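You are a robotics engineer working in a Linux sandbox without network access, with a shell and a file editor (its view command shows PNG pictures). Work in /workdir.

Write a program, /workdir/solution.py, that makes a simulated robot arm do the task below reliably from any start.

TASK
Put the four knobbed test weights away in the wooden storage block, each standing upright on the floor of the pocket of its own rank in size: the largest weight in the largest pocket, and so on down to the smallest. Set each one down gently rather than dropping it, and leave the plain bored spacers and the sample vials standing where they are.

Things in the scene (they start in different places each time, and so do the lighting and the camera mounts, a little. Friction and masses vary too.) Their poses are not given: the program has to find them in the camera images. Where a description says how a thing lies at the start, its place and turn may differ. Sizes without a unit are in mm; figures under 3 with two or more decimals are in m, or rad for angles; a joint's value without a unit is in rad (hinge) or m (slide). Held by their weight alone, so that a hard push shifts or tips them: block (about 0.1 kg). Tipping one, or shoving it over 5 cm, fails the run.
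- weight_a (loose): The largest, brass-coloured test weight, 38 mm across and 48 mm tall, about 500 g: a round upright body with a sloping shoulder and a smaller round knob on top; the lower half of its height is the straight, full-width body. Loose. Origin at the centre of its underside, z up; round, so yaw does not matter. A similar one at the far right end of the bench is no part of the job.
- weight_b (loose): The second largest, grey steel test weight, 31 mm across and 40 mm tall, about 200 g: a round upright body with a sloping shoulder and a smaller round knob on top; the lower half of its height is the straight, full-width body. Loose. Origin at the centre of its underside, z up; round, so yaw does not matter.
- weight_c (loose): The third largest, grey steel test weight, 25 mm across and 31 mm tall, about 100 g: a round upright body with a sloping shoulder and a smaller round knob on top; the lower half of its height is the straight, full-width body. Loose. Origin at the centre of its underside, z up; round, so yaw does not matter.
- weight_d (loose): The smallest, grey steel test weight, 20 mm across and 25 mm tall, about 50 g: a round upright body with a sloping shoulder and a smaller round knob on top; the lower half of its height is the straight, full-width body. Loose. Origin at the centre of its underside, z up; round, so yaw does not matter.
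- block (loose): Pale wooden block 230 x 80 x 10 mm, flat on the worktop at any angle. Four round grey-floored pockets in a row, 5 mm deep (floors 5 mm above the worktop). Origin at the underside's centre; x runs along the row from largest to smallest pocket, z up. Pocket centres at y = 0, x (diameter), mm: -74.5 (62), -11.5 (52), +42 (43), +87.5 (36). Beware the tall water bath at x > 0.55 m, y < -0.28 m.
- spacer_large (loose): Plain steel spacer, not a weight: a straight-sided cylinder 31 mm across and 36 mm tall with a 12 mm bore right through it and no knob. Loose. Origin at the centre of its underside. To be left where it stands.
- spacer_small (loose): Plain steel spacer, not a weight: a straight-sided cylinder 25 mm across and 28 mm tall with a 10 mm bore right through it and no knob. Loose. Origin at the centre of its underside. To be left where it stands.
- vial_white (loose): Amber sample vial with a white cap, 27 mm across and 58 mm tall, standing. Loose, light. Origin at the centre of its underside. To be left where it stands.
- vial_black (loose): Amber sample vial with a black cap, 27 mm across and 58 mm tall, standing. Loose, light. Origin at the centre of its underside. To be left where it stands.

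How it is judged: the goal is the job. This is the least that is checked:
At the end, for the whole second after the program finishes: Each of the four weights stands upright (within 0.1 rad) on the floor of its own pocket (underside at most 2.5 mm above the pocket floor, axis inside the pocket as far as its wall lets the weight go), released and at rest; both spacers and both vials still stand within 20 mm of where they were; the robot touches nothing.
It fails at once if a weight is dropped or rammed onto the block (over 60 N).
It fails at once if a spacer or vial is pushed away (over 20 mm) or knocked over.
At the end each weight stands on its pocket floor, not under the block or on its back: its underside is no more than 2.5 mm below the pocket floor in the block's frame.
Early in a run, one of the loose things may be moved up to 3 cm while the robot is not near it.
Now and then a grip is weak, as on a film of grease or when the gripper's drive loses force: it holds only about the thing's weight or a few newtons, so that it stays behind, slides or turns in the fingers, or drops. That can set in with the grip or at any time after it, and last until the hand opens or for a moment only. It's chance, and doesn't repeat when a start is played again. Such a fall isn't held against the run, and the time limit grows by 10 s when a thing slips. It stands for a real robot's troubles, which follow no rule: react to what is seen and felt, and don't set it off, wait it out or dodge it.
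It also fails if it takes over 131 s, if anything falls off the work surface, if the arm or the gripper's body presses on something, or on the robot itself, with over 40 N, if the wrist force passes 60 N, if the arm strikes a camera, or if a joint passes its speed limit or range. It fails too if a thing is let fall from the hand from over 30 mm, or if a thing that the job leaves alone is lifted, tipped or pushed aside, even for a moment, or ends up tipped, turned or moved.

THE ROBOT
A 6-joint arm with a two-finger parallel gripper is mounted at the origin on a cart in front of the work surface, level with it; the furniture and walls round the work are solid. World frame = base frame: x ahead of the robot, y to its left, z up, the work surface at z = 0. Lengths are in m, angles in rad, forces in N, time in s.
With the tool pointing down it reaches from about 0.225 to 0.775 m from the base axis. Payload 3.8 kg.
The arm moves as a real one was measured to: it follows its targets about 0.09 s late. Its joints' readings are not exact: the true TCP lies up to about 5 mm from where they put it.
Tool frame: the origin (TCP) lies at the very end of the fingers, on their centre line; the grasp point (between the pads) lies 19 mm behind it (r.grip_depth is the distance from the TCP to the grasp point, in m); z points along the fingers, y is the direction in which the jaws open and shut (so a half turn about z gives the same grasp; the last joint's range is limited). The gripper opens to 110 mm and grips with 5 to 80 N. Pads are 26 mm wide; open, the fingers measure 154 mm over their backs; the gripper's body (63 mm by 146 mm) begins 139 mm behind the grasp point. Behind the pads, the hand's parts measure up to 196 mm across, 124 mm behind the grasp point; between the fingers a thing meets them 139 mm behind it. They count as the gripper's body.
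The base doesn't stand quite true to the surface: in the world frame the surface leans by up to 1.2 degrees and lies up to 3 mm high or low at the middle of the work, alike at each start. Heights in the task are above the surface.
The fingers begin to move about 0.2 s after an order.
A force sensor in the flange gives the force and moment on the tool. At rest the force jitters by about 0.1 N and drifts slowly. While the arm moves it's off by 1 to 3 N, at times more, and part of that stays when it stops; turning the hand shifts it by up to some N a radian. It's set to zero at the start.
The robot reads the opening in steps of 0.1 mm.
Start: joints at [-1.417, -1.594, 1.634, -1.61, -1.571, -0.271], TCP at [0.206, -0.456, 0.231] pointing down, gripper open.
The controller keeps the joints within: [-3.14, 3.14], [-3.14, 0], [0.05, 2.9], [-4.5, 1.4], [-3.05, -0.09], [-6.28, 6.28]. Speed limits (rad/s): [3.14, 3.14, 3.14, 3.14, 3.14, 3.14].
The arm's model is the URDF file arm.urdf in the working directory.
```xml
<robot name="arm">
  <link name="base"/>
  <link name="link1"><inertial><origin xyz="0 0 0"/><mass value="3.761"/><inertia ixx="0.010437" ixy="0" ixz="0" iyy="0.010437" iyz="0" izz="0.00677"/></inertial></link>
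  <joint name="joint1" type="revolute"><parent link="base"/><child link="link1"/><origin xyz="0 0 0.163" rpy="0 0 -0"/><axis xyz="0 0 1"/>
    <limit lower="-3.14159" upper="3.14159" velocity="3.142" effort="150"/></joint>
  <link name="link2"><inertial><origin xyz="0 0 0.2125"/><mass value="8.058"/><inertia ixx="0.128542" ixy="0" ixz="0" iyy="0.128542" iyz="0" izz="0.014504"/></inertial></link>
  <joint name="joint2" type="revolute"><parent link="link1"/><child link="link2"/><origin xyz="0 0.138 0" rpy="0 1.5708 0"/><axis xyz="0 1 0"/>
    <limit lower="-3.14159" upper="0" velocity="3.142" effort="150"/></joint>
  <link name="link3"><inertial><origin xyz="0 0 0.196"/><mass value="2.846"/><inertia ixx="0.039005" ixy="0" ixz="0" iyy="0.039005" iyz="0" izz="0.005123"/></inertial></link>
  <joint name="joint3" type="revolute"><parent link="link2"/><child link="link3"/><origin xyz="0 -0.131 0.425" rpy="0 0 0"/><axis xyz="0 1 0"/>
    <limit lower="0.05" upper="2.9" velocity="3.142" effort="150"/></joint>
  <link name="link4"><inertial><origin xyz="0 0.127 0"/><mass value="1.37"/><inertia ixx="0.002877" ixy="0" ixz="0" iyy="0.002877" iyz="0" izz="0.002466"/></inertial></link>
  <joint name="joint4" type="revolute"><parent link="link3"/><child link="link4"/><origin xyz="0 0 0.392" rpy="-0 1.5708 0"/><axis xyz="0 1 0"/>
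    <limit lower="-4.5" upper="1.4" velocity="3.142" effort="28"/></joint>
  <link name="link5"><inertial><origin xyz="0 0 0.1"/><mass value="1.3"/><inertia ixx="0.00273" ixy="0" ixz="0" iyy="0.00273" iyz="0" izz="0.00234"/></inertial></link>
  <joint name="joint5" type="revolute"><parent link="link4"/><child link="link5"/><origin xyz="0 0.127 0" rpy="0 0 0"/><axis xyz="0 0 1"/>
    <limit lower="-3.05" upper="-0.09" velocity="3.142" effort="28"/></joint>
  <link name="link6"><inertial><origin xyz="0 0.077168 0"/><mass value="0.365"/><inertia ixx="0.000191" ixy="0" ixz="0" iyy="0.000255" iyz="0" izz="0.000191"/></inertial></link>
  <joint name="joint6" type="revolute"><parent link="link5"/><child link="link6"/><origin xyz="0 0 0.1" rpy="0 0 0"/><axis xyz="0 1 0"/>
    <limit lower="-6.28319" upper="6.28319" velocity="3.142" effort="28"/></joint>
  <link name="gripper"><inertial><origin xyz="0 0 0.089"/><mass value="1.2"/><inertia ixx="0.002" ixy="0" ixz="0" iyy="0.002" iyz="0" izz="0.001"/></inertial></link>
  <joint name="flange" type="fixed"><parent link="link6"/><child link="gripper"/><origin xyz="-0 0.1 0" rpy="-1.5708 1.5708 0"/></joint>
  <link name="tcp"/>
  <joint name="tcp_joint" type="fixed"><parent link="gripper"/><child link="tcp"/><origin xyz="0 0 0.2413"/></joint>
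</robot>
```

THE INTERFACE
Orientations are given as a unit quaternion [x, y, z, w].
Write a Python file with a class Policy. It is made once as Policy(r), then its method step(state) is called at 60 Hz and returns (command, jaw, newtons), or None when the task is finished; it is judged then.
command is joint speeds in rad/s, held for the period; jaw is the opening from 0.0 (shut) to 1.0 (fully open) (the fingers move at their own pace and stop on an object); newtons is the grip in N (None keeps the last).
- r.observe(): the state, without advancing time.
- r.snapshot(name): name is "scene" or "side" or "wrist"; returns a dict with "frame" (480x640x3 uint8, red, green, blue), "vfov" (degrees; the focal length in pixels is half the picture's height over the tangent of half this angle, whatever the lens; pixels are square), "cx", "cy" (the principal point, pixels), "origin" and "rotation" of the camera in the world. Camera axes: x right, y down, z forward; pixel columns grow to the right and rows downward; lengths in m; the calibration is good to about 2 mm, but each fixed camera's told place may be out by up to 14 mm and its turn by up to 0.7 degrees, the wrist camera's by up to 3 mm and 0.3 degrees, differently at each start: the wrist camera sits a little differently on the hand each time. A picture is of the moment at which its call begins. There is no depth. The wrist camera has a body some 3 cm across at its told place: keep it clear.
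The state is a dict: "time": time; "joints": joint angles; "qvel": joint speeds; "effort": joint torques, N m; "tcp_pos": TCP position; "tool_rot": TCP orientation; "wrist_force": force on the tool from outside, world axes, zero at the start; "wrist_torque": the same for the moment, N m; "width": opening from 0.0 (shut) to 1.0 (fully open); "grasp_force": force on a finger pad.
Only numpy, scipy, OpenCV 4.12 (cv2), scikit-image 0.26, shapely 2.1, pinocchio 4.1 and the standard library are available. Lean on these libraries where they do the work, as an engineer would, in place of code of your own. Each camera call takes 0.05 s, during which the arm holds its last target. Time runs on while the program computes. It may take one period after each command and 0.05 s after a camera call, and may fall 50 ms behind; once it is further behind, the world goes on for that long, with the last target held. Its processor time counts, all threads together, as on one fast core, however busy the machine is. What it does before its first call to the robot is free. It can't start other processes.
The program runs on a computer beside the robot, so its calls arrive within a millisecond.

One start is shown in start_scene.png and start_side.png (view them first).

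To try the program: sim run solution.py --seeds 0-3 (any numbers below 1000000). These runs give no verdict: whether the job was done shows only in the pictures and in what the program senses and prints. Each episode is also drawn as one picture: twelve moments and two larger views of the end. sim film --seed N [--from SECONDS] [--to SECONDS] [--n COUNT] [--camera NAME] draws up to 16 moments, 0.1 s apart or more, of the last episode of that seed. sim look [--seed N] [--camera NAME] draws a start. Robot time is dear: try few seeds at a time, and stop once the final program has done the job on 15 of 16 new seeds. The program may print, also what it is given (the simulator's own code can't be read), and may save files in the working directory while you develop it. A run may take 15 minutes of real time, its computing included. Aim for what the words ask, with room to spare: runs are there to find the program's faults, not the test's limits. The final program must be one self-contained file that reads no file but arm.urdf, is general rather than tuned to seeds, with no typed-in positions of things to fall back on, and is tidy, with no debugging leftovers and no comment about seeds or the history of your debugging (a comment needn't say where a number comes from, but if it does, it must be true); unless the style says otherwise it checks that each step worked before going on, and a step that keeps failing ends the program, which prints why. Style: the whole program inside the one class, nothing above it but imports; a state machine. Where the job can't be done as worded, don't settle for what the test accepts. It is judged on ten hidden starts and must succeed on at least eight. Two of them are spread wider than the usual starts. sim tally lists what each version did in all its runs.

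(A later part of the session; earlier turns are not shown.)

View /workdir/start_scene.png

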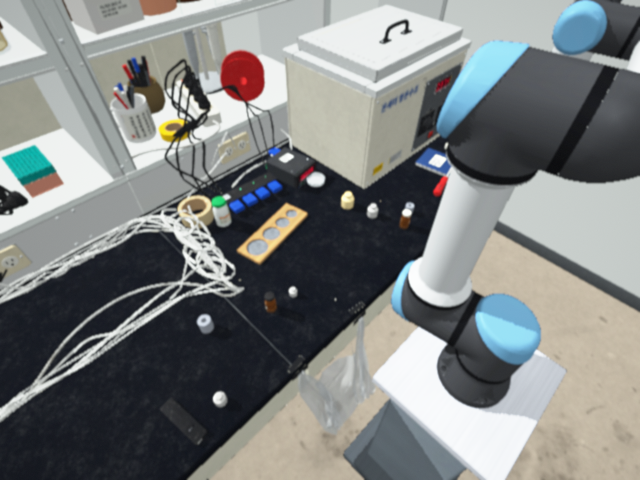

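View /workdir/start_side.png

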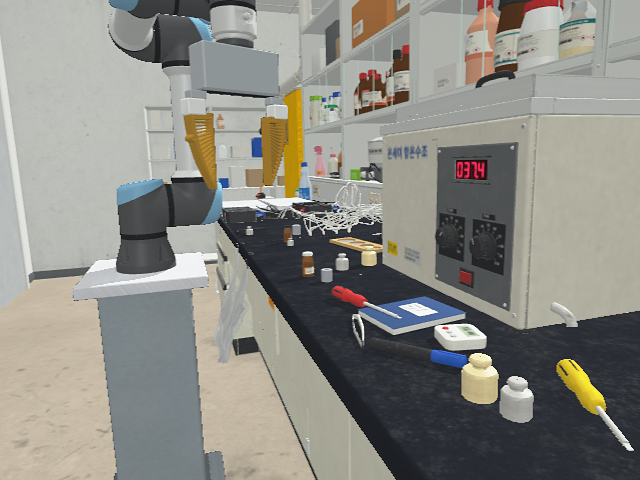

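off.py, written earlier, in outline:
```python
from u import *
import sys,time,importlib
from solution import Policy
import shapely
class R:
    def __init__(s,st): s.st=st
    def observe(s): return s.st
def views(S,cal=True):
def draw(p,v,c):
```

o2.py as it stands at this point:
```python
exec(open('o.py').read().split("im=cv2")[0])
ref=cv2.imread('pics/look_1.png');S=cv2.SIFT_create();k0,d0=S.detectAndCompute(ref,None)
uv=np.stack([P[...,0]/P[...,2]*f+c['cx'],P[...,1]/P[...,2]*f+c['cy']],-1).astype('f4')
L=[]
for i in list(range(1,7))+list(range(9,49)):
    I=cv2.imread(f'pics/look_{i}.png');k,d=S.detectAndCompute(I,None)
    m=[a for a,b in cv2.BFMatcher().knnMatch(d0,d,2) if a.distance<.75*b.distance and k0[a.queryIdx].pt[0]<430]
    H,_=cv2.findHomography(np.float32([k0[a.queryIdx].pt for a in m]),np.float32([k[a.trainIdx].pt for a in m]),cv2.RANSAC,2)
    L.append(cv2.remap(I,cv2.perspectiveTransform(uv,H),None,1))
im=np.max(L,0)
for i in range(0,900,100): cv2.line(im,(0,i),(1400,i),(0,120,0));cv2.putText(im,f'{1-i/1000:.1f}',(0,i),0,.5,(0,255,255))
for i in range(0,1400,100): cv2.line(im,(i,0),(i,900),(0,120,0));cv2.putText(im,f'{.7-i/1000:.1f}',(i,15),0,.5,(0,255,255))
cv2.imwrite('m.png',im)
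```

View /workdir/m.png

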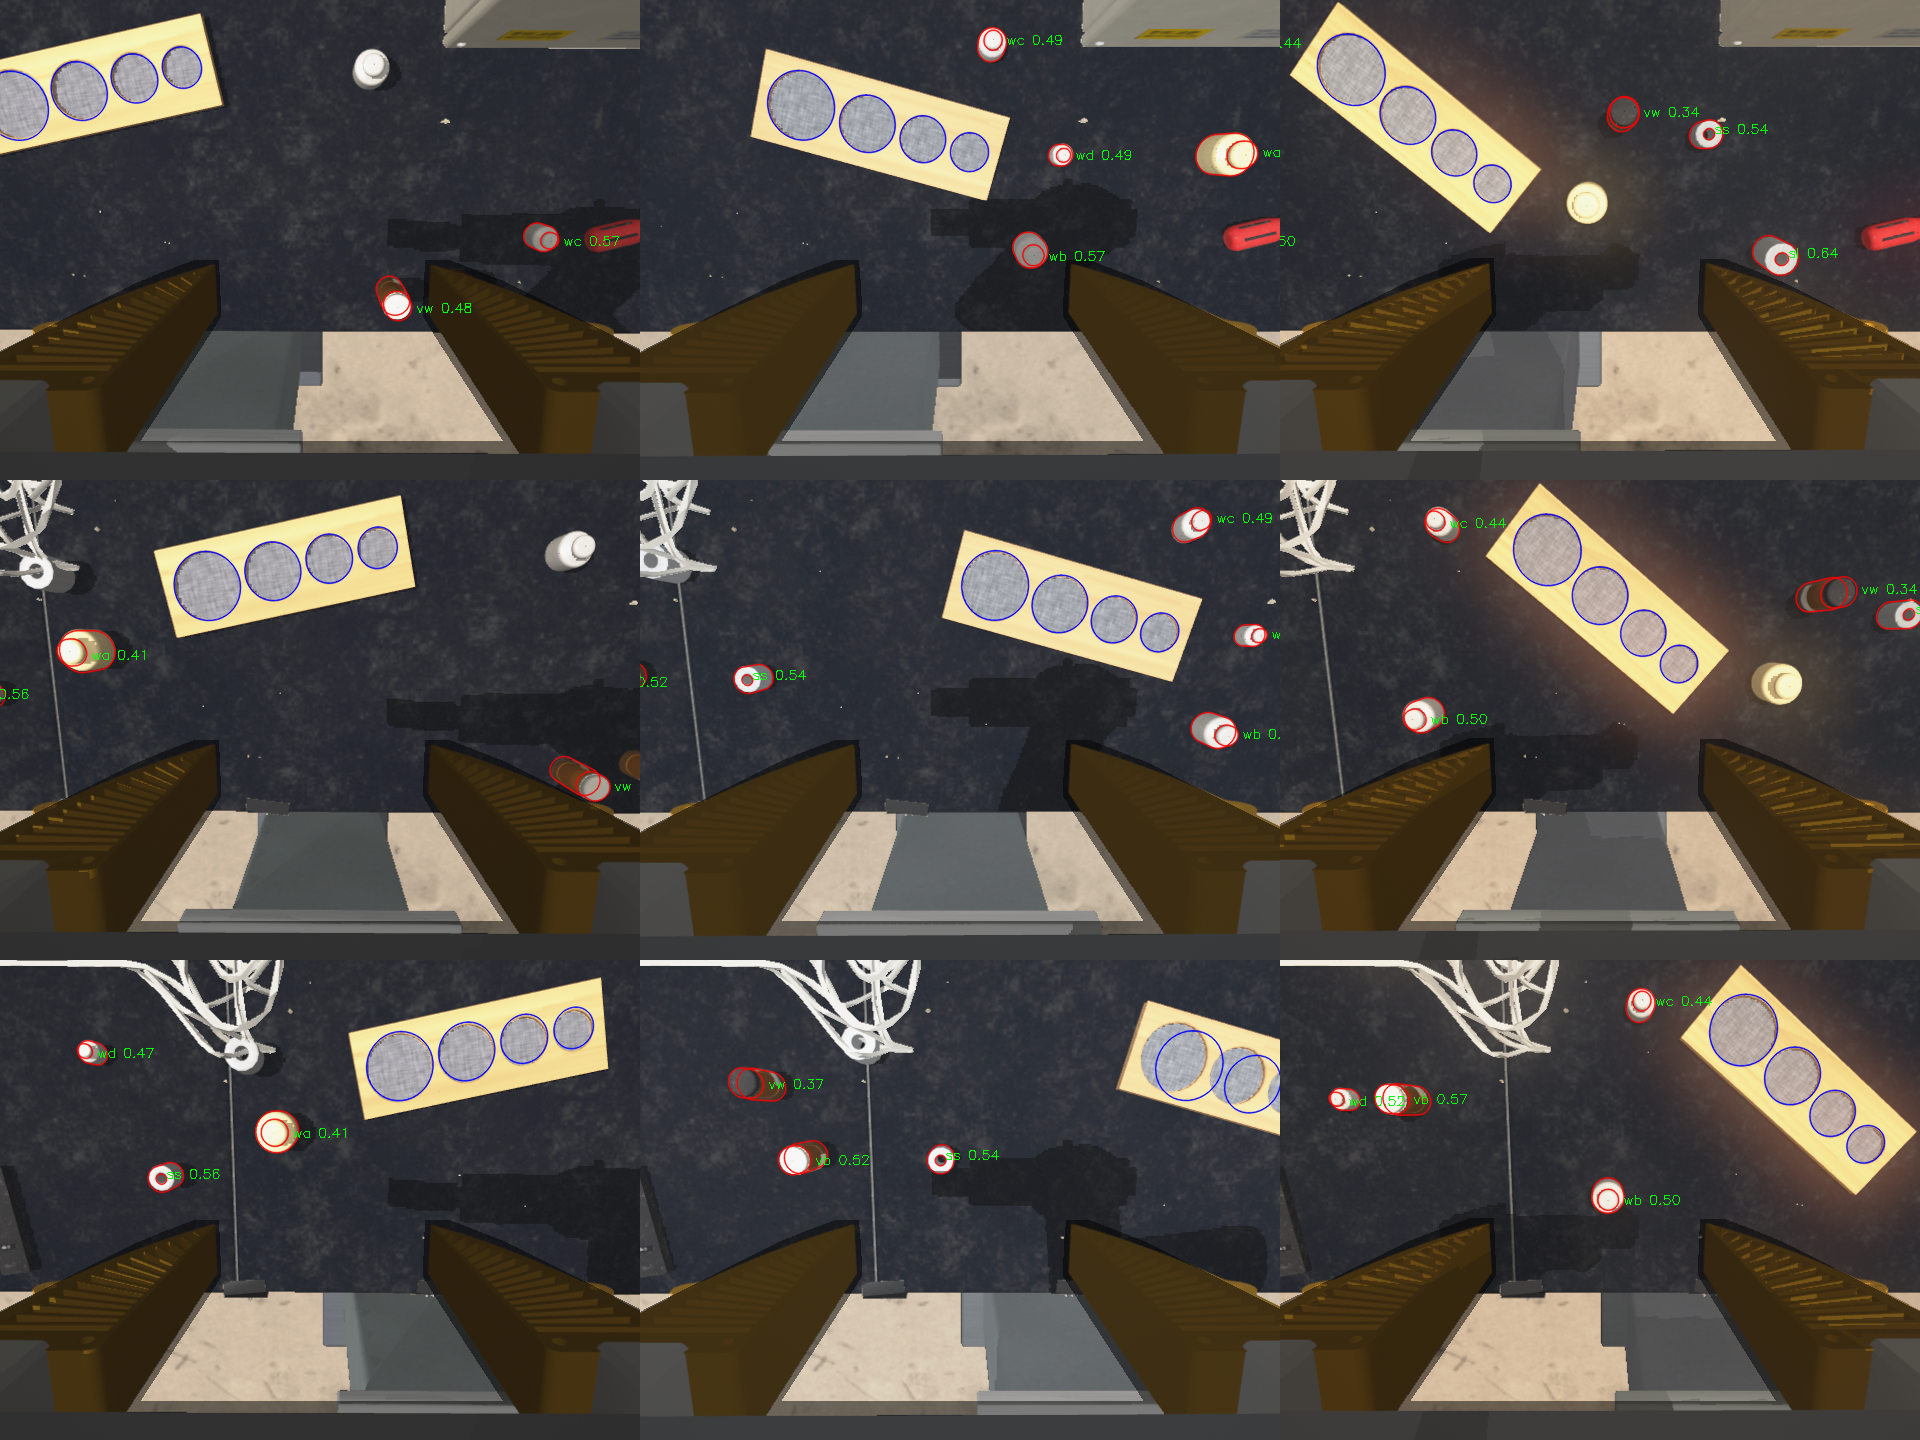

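```bash
cd /workdir; for s in $(seq 46 95); do sim look --seed $s --camera scene >/dev/null; done; ls pics | sort -V | tail -3; cat > o3.py <<'E'
import glob,re
N=sorted(int(re.findall(r'\d+',f)[0]) for f in glob.glob('pics/look_*'));N=[n for n in N if n not in(7,8)]
src=open('o2.py').read().split('im=np.max')[0].replace('list(range(1,7))+list(range(9,49))','N');exec(src)
T=[]
for i,l in enumerate(L):
    t=l[370:530,370:530].copy();cv2.putText(t,str(i),(2,155),0,.5,(0,255,0));T.append(t)
cv2.imwrite('m.png',np.vstack([np.hstack(T[i:i+12]) for i in range(0,96,12)]))
T=[]
for i,l in enumerate(L):
    t=cv2.resize(l[380:620,900:1200],(160,128));cv2.putText(t,str(i),(2,125),0,.5,(0,255,0));T.append(t)
cv2.imwrite('m2.png',np.vstack([np.hstack(T[i:i+12]) for i in range(0,96,12)]))
E
python3 o3.py; python3 -c "
from off import *
o=[]
for f in sorted(glob.glob('d/sv*')):
    S,L=pickle.load(open(f,'rb'));p,V=views(S);p.find_block(V,True);g,s,_=p.top_view(V,'solid',.012)
    I=cv2.cvtColor((s*255).astype('u1'),8)
    for q in p.candidate_places(V): cv2.circle(I,(int((q[1]+.54)/.002),int((q[0]-.275)/.002)),2,(0,0,255),-1)
    o.append(I[::-1,::-1])
cv2.imwrite('m3.png',cv2.resize(np.vstack(o),None,fx=2,fy=2))"
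```

View /workdir/m.png

View /workdir/m2.png

View /workdir/m3.png

```text
look_96.png
look_97.png
look_98.png
```

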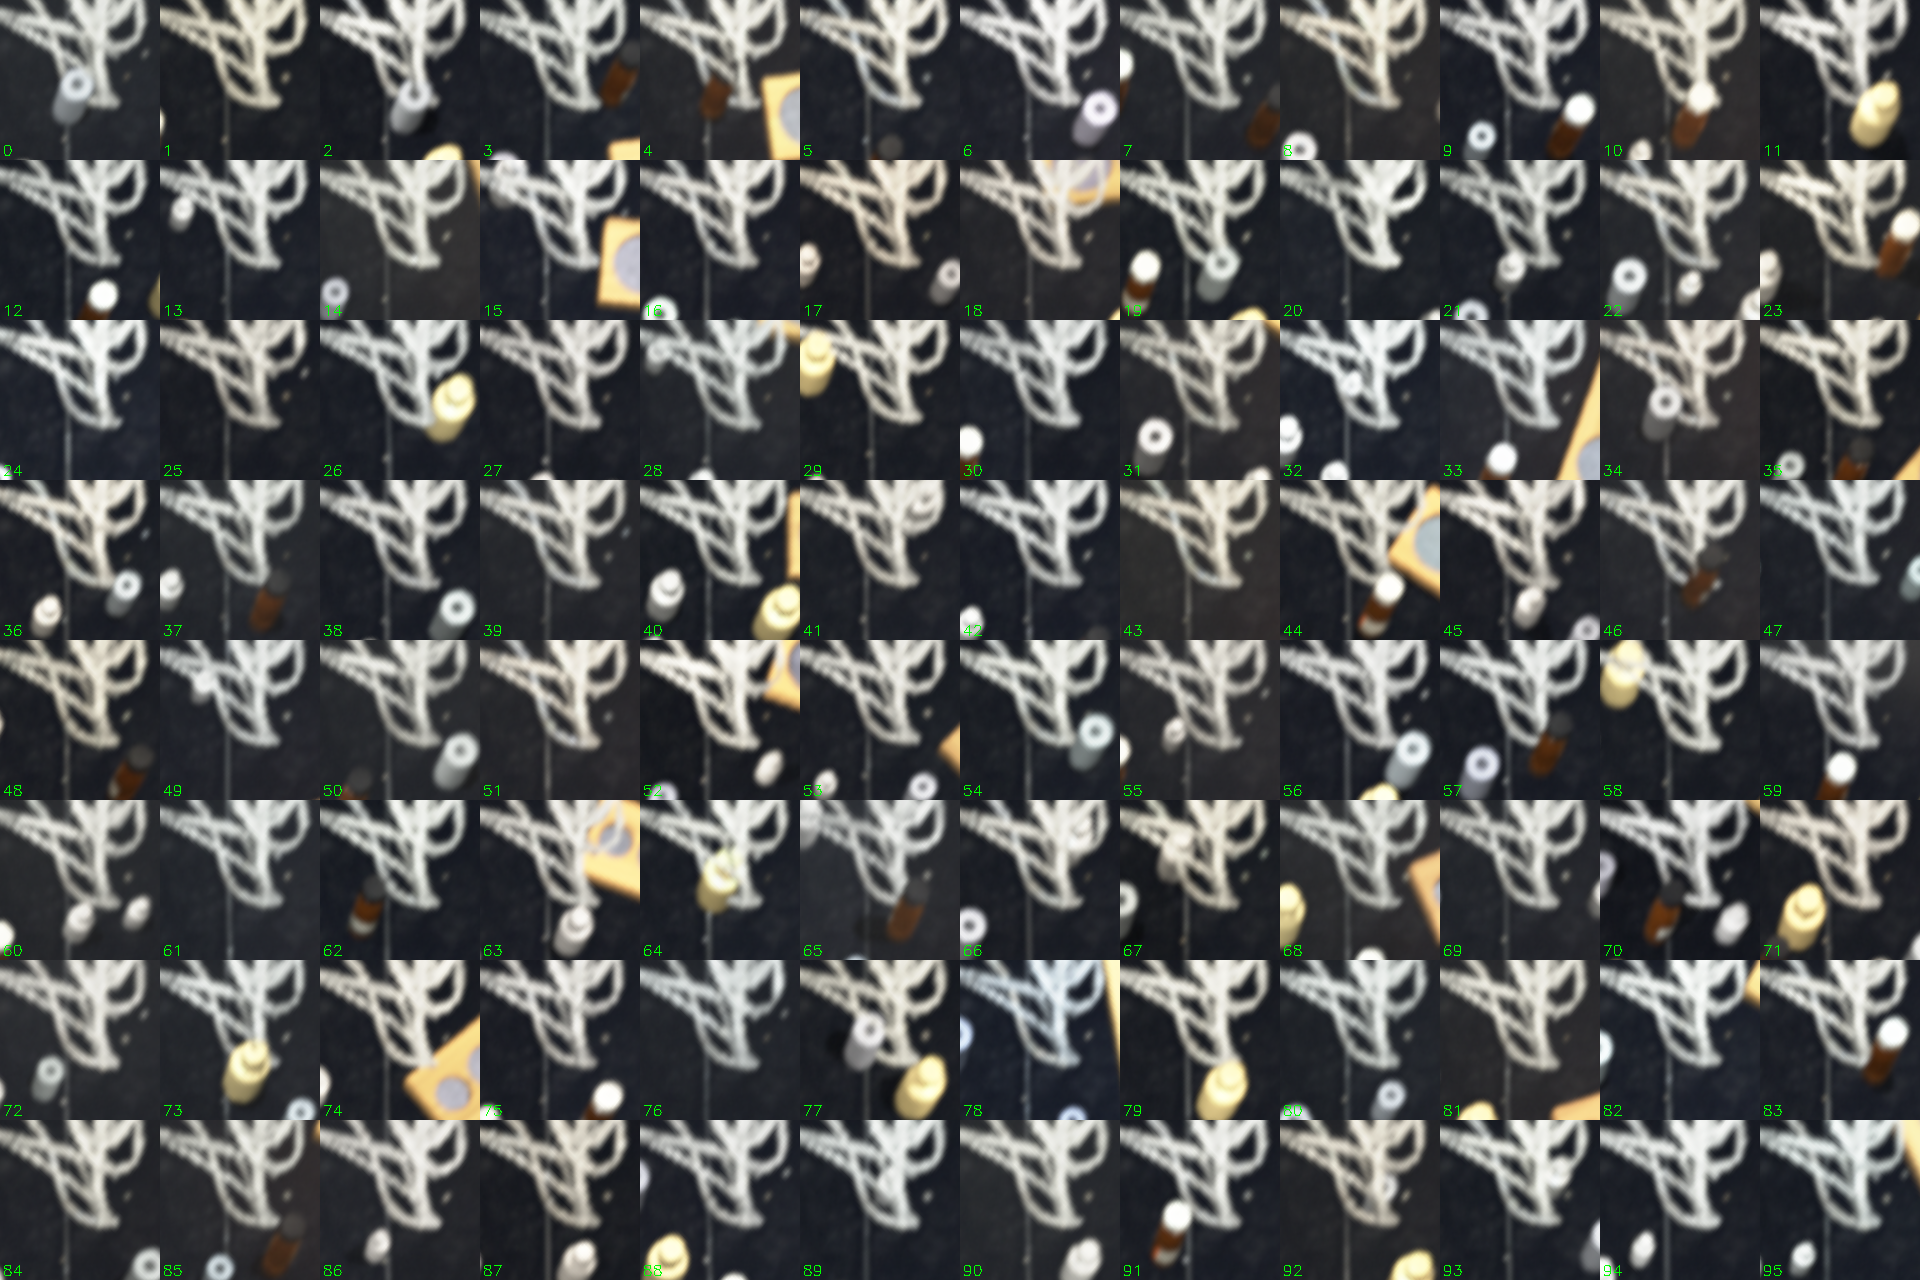

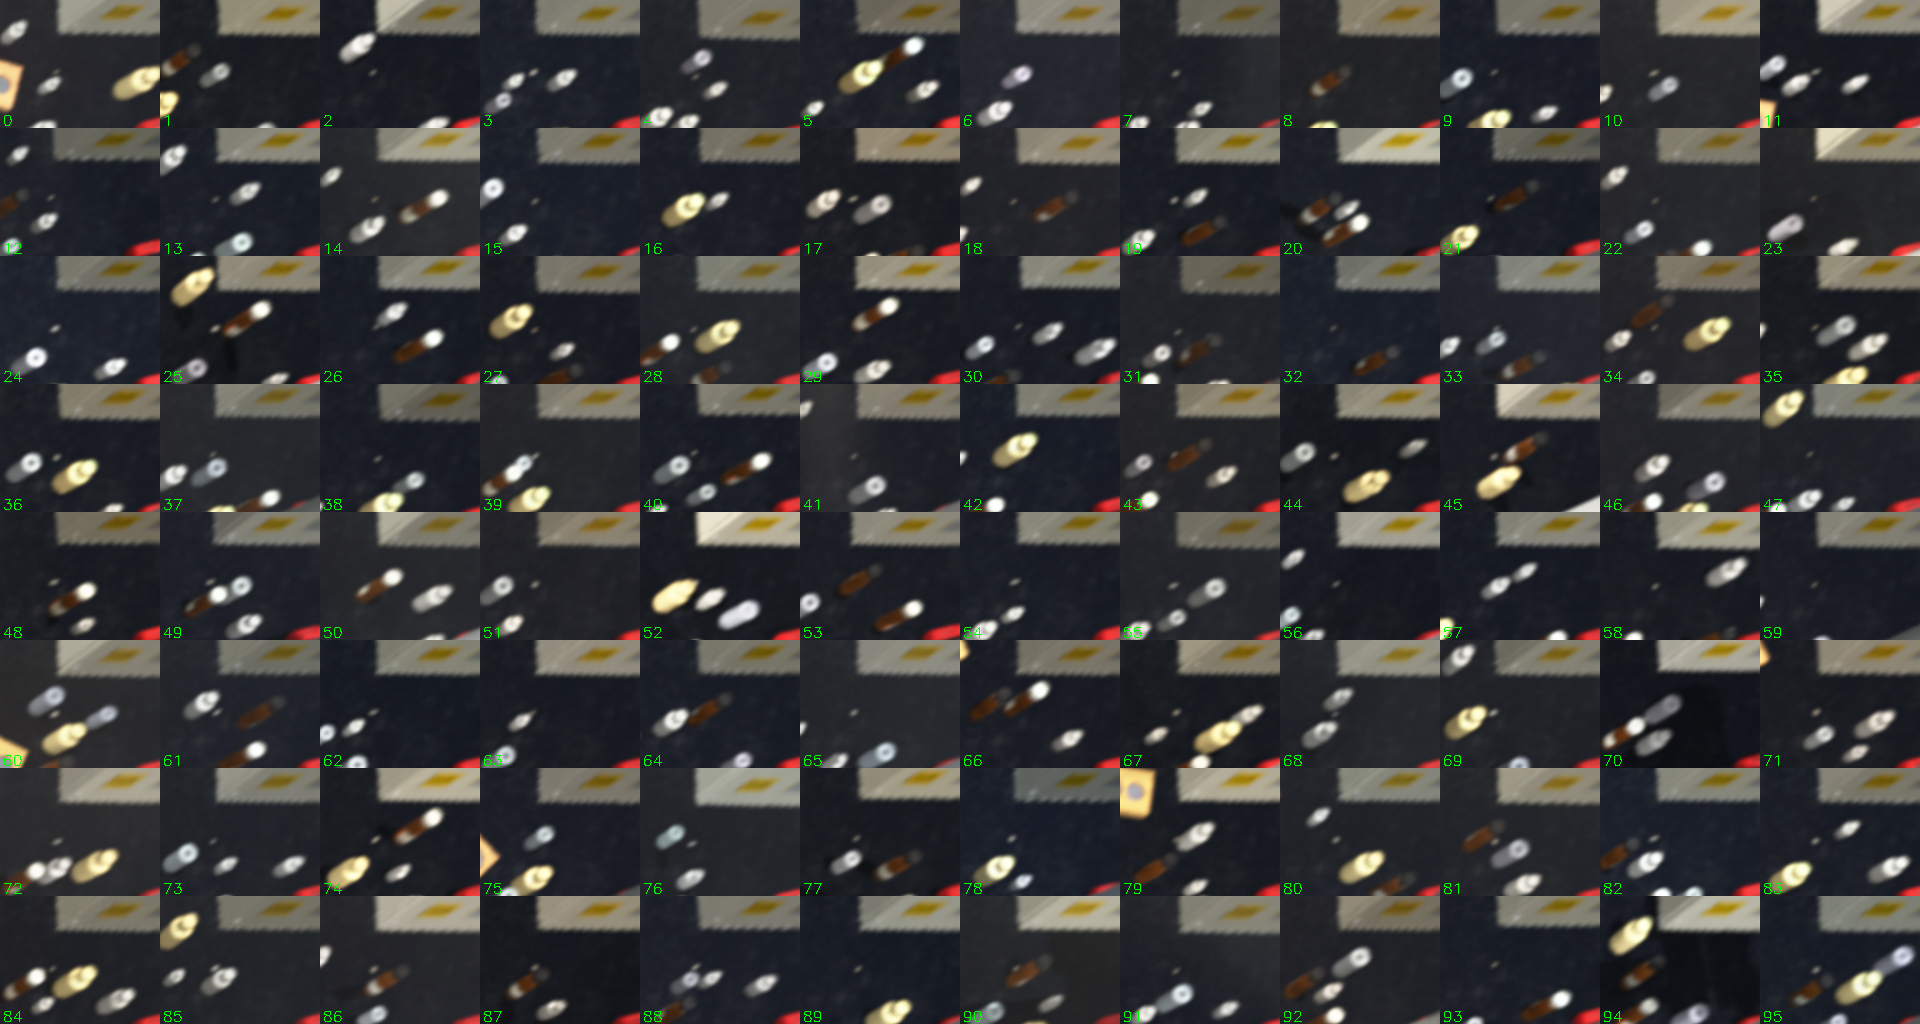

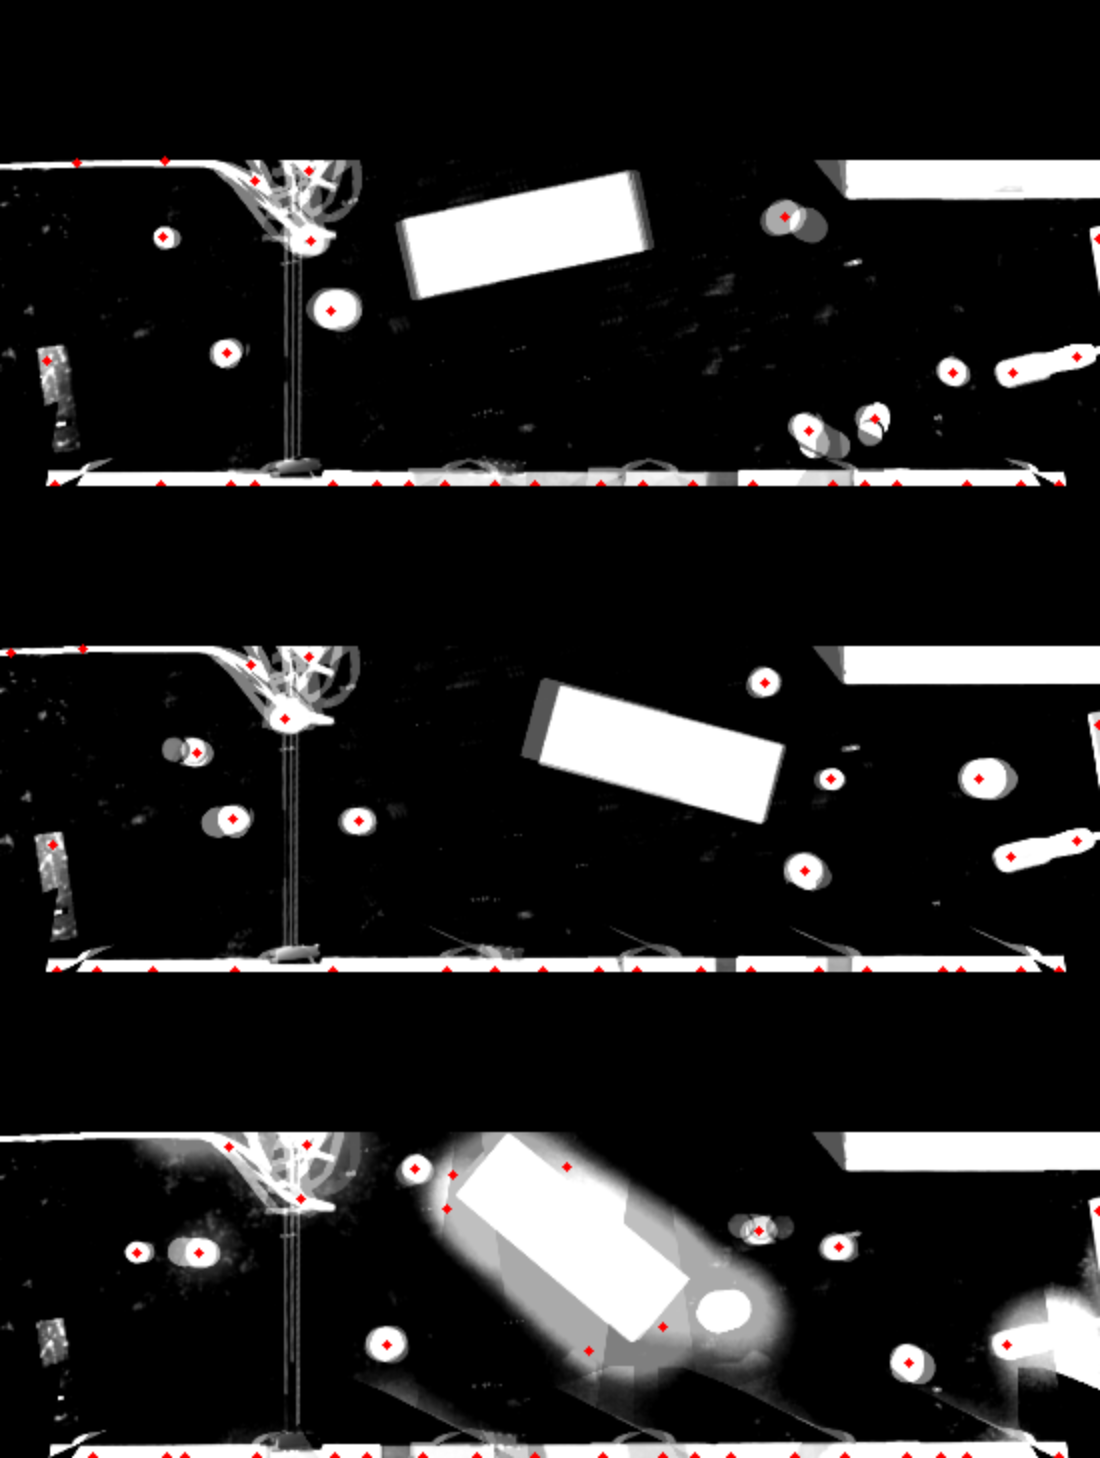

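```bash
cd /workdir; cp base.py p3.py; cat >> p3.py <<'E'
    name='cb'
    def main(s):
        for x,y in zip((.42,.42,.45,.49,.44,.51,.44,.49),np.linspace(-.36,.48,8)):
            yield from s.move([x,y,.22],s.down(-np.pi/2),.5); yield from s.wait(.2); s.snap()
        for x,y in ((.56,.39),(.63,.30),(.56,.29),(.48,.30),(.56,.19)):
            yield from s.move([x,y,.09],s.down(-np.pi/2),.5); yield from s.wait(.2); s.snap()
E
for s in 32 41 66 89 92 93 49; do sim run p3.py --seeds $s | head -1; mv d/cb_* d/cab$s.pkl; done; python3 -c "
from off import *
rows=[]
for f in sorted(glob.glob('d/cab*')):
    S,L=pickle.load(open(f,'rb'));p,V=views(S);r=[]
    for i in (5,6,8,9,10,11,12):
        k=200 if i>7 else 140
        r.append(cv2.resize(cv2.getRectSubPix(S[i]['frame'][...,::-1].copy(),(k,k),p.project(V[i],np.array([.57,.24,.01])).tolist()),(290,290),interpolation=2))
    rows.append(np.hstack(r))
cv2.imwrite('m.png',np.vstack(rows))"
```

View /workdir/m.png

```text
seed 32: ran (11.58 s)
seed 41: ran (11.58 s)
seed 66: ran (11.58 s)
seed 89: ran (11.58 s)
seed 92: ran (11.58 s)
seed 93: ran (11.58 s)
seed 49: ran (11.58 s)
```

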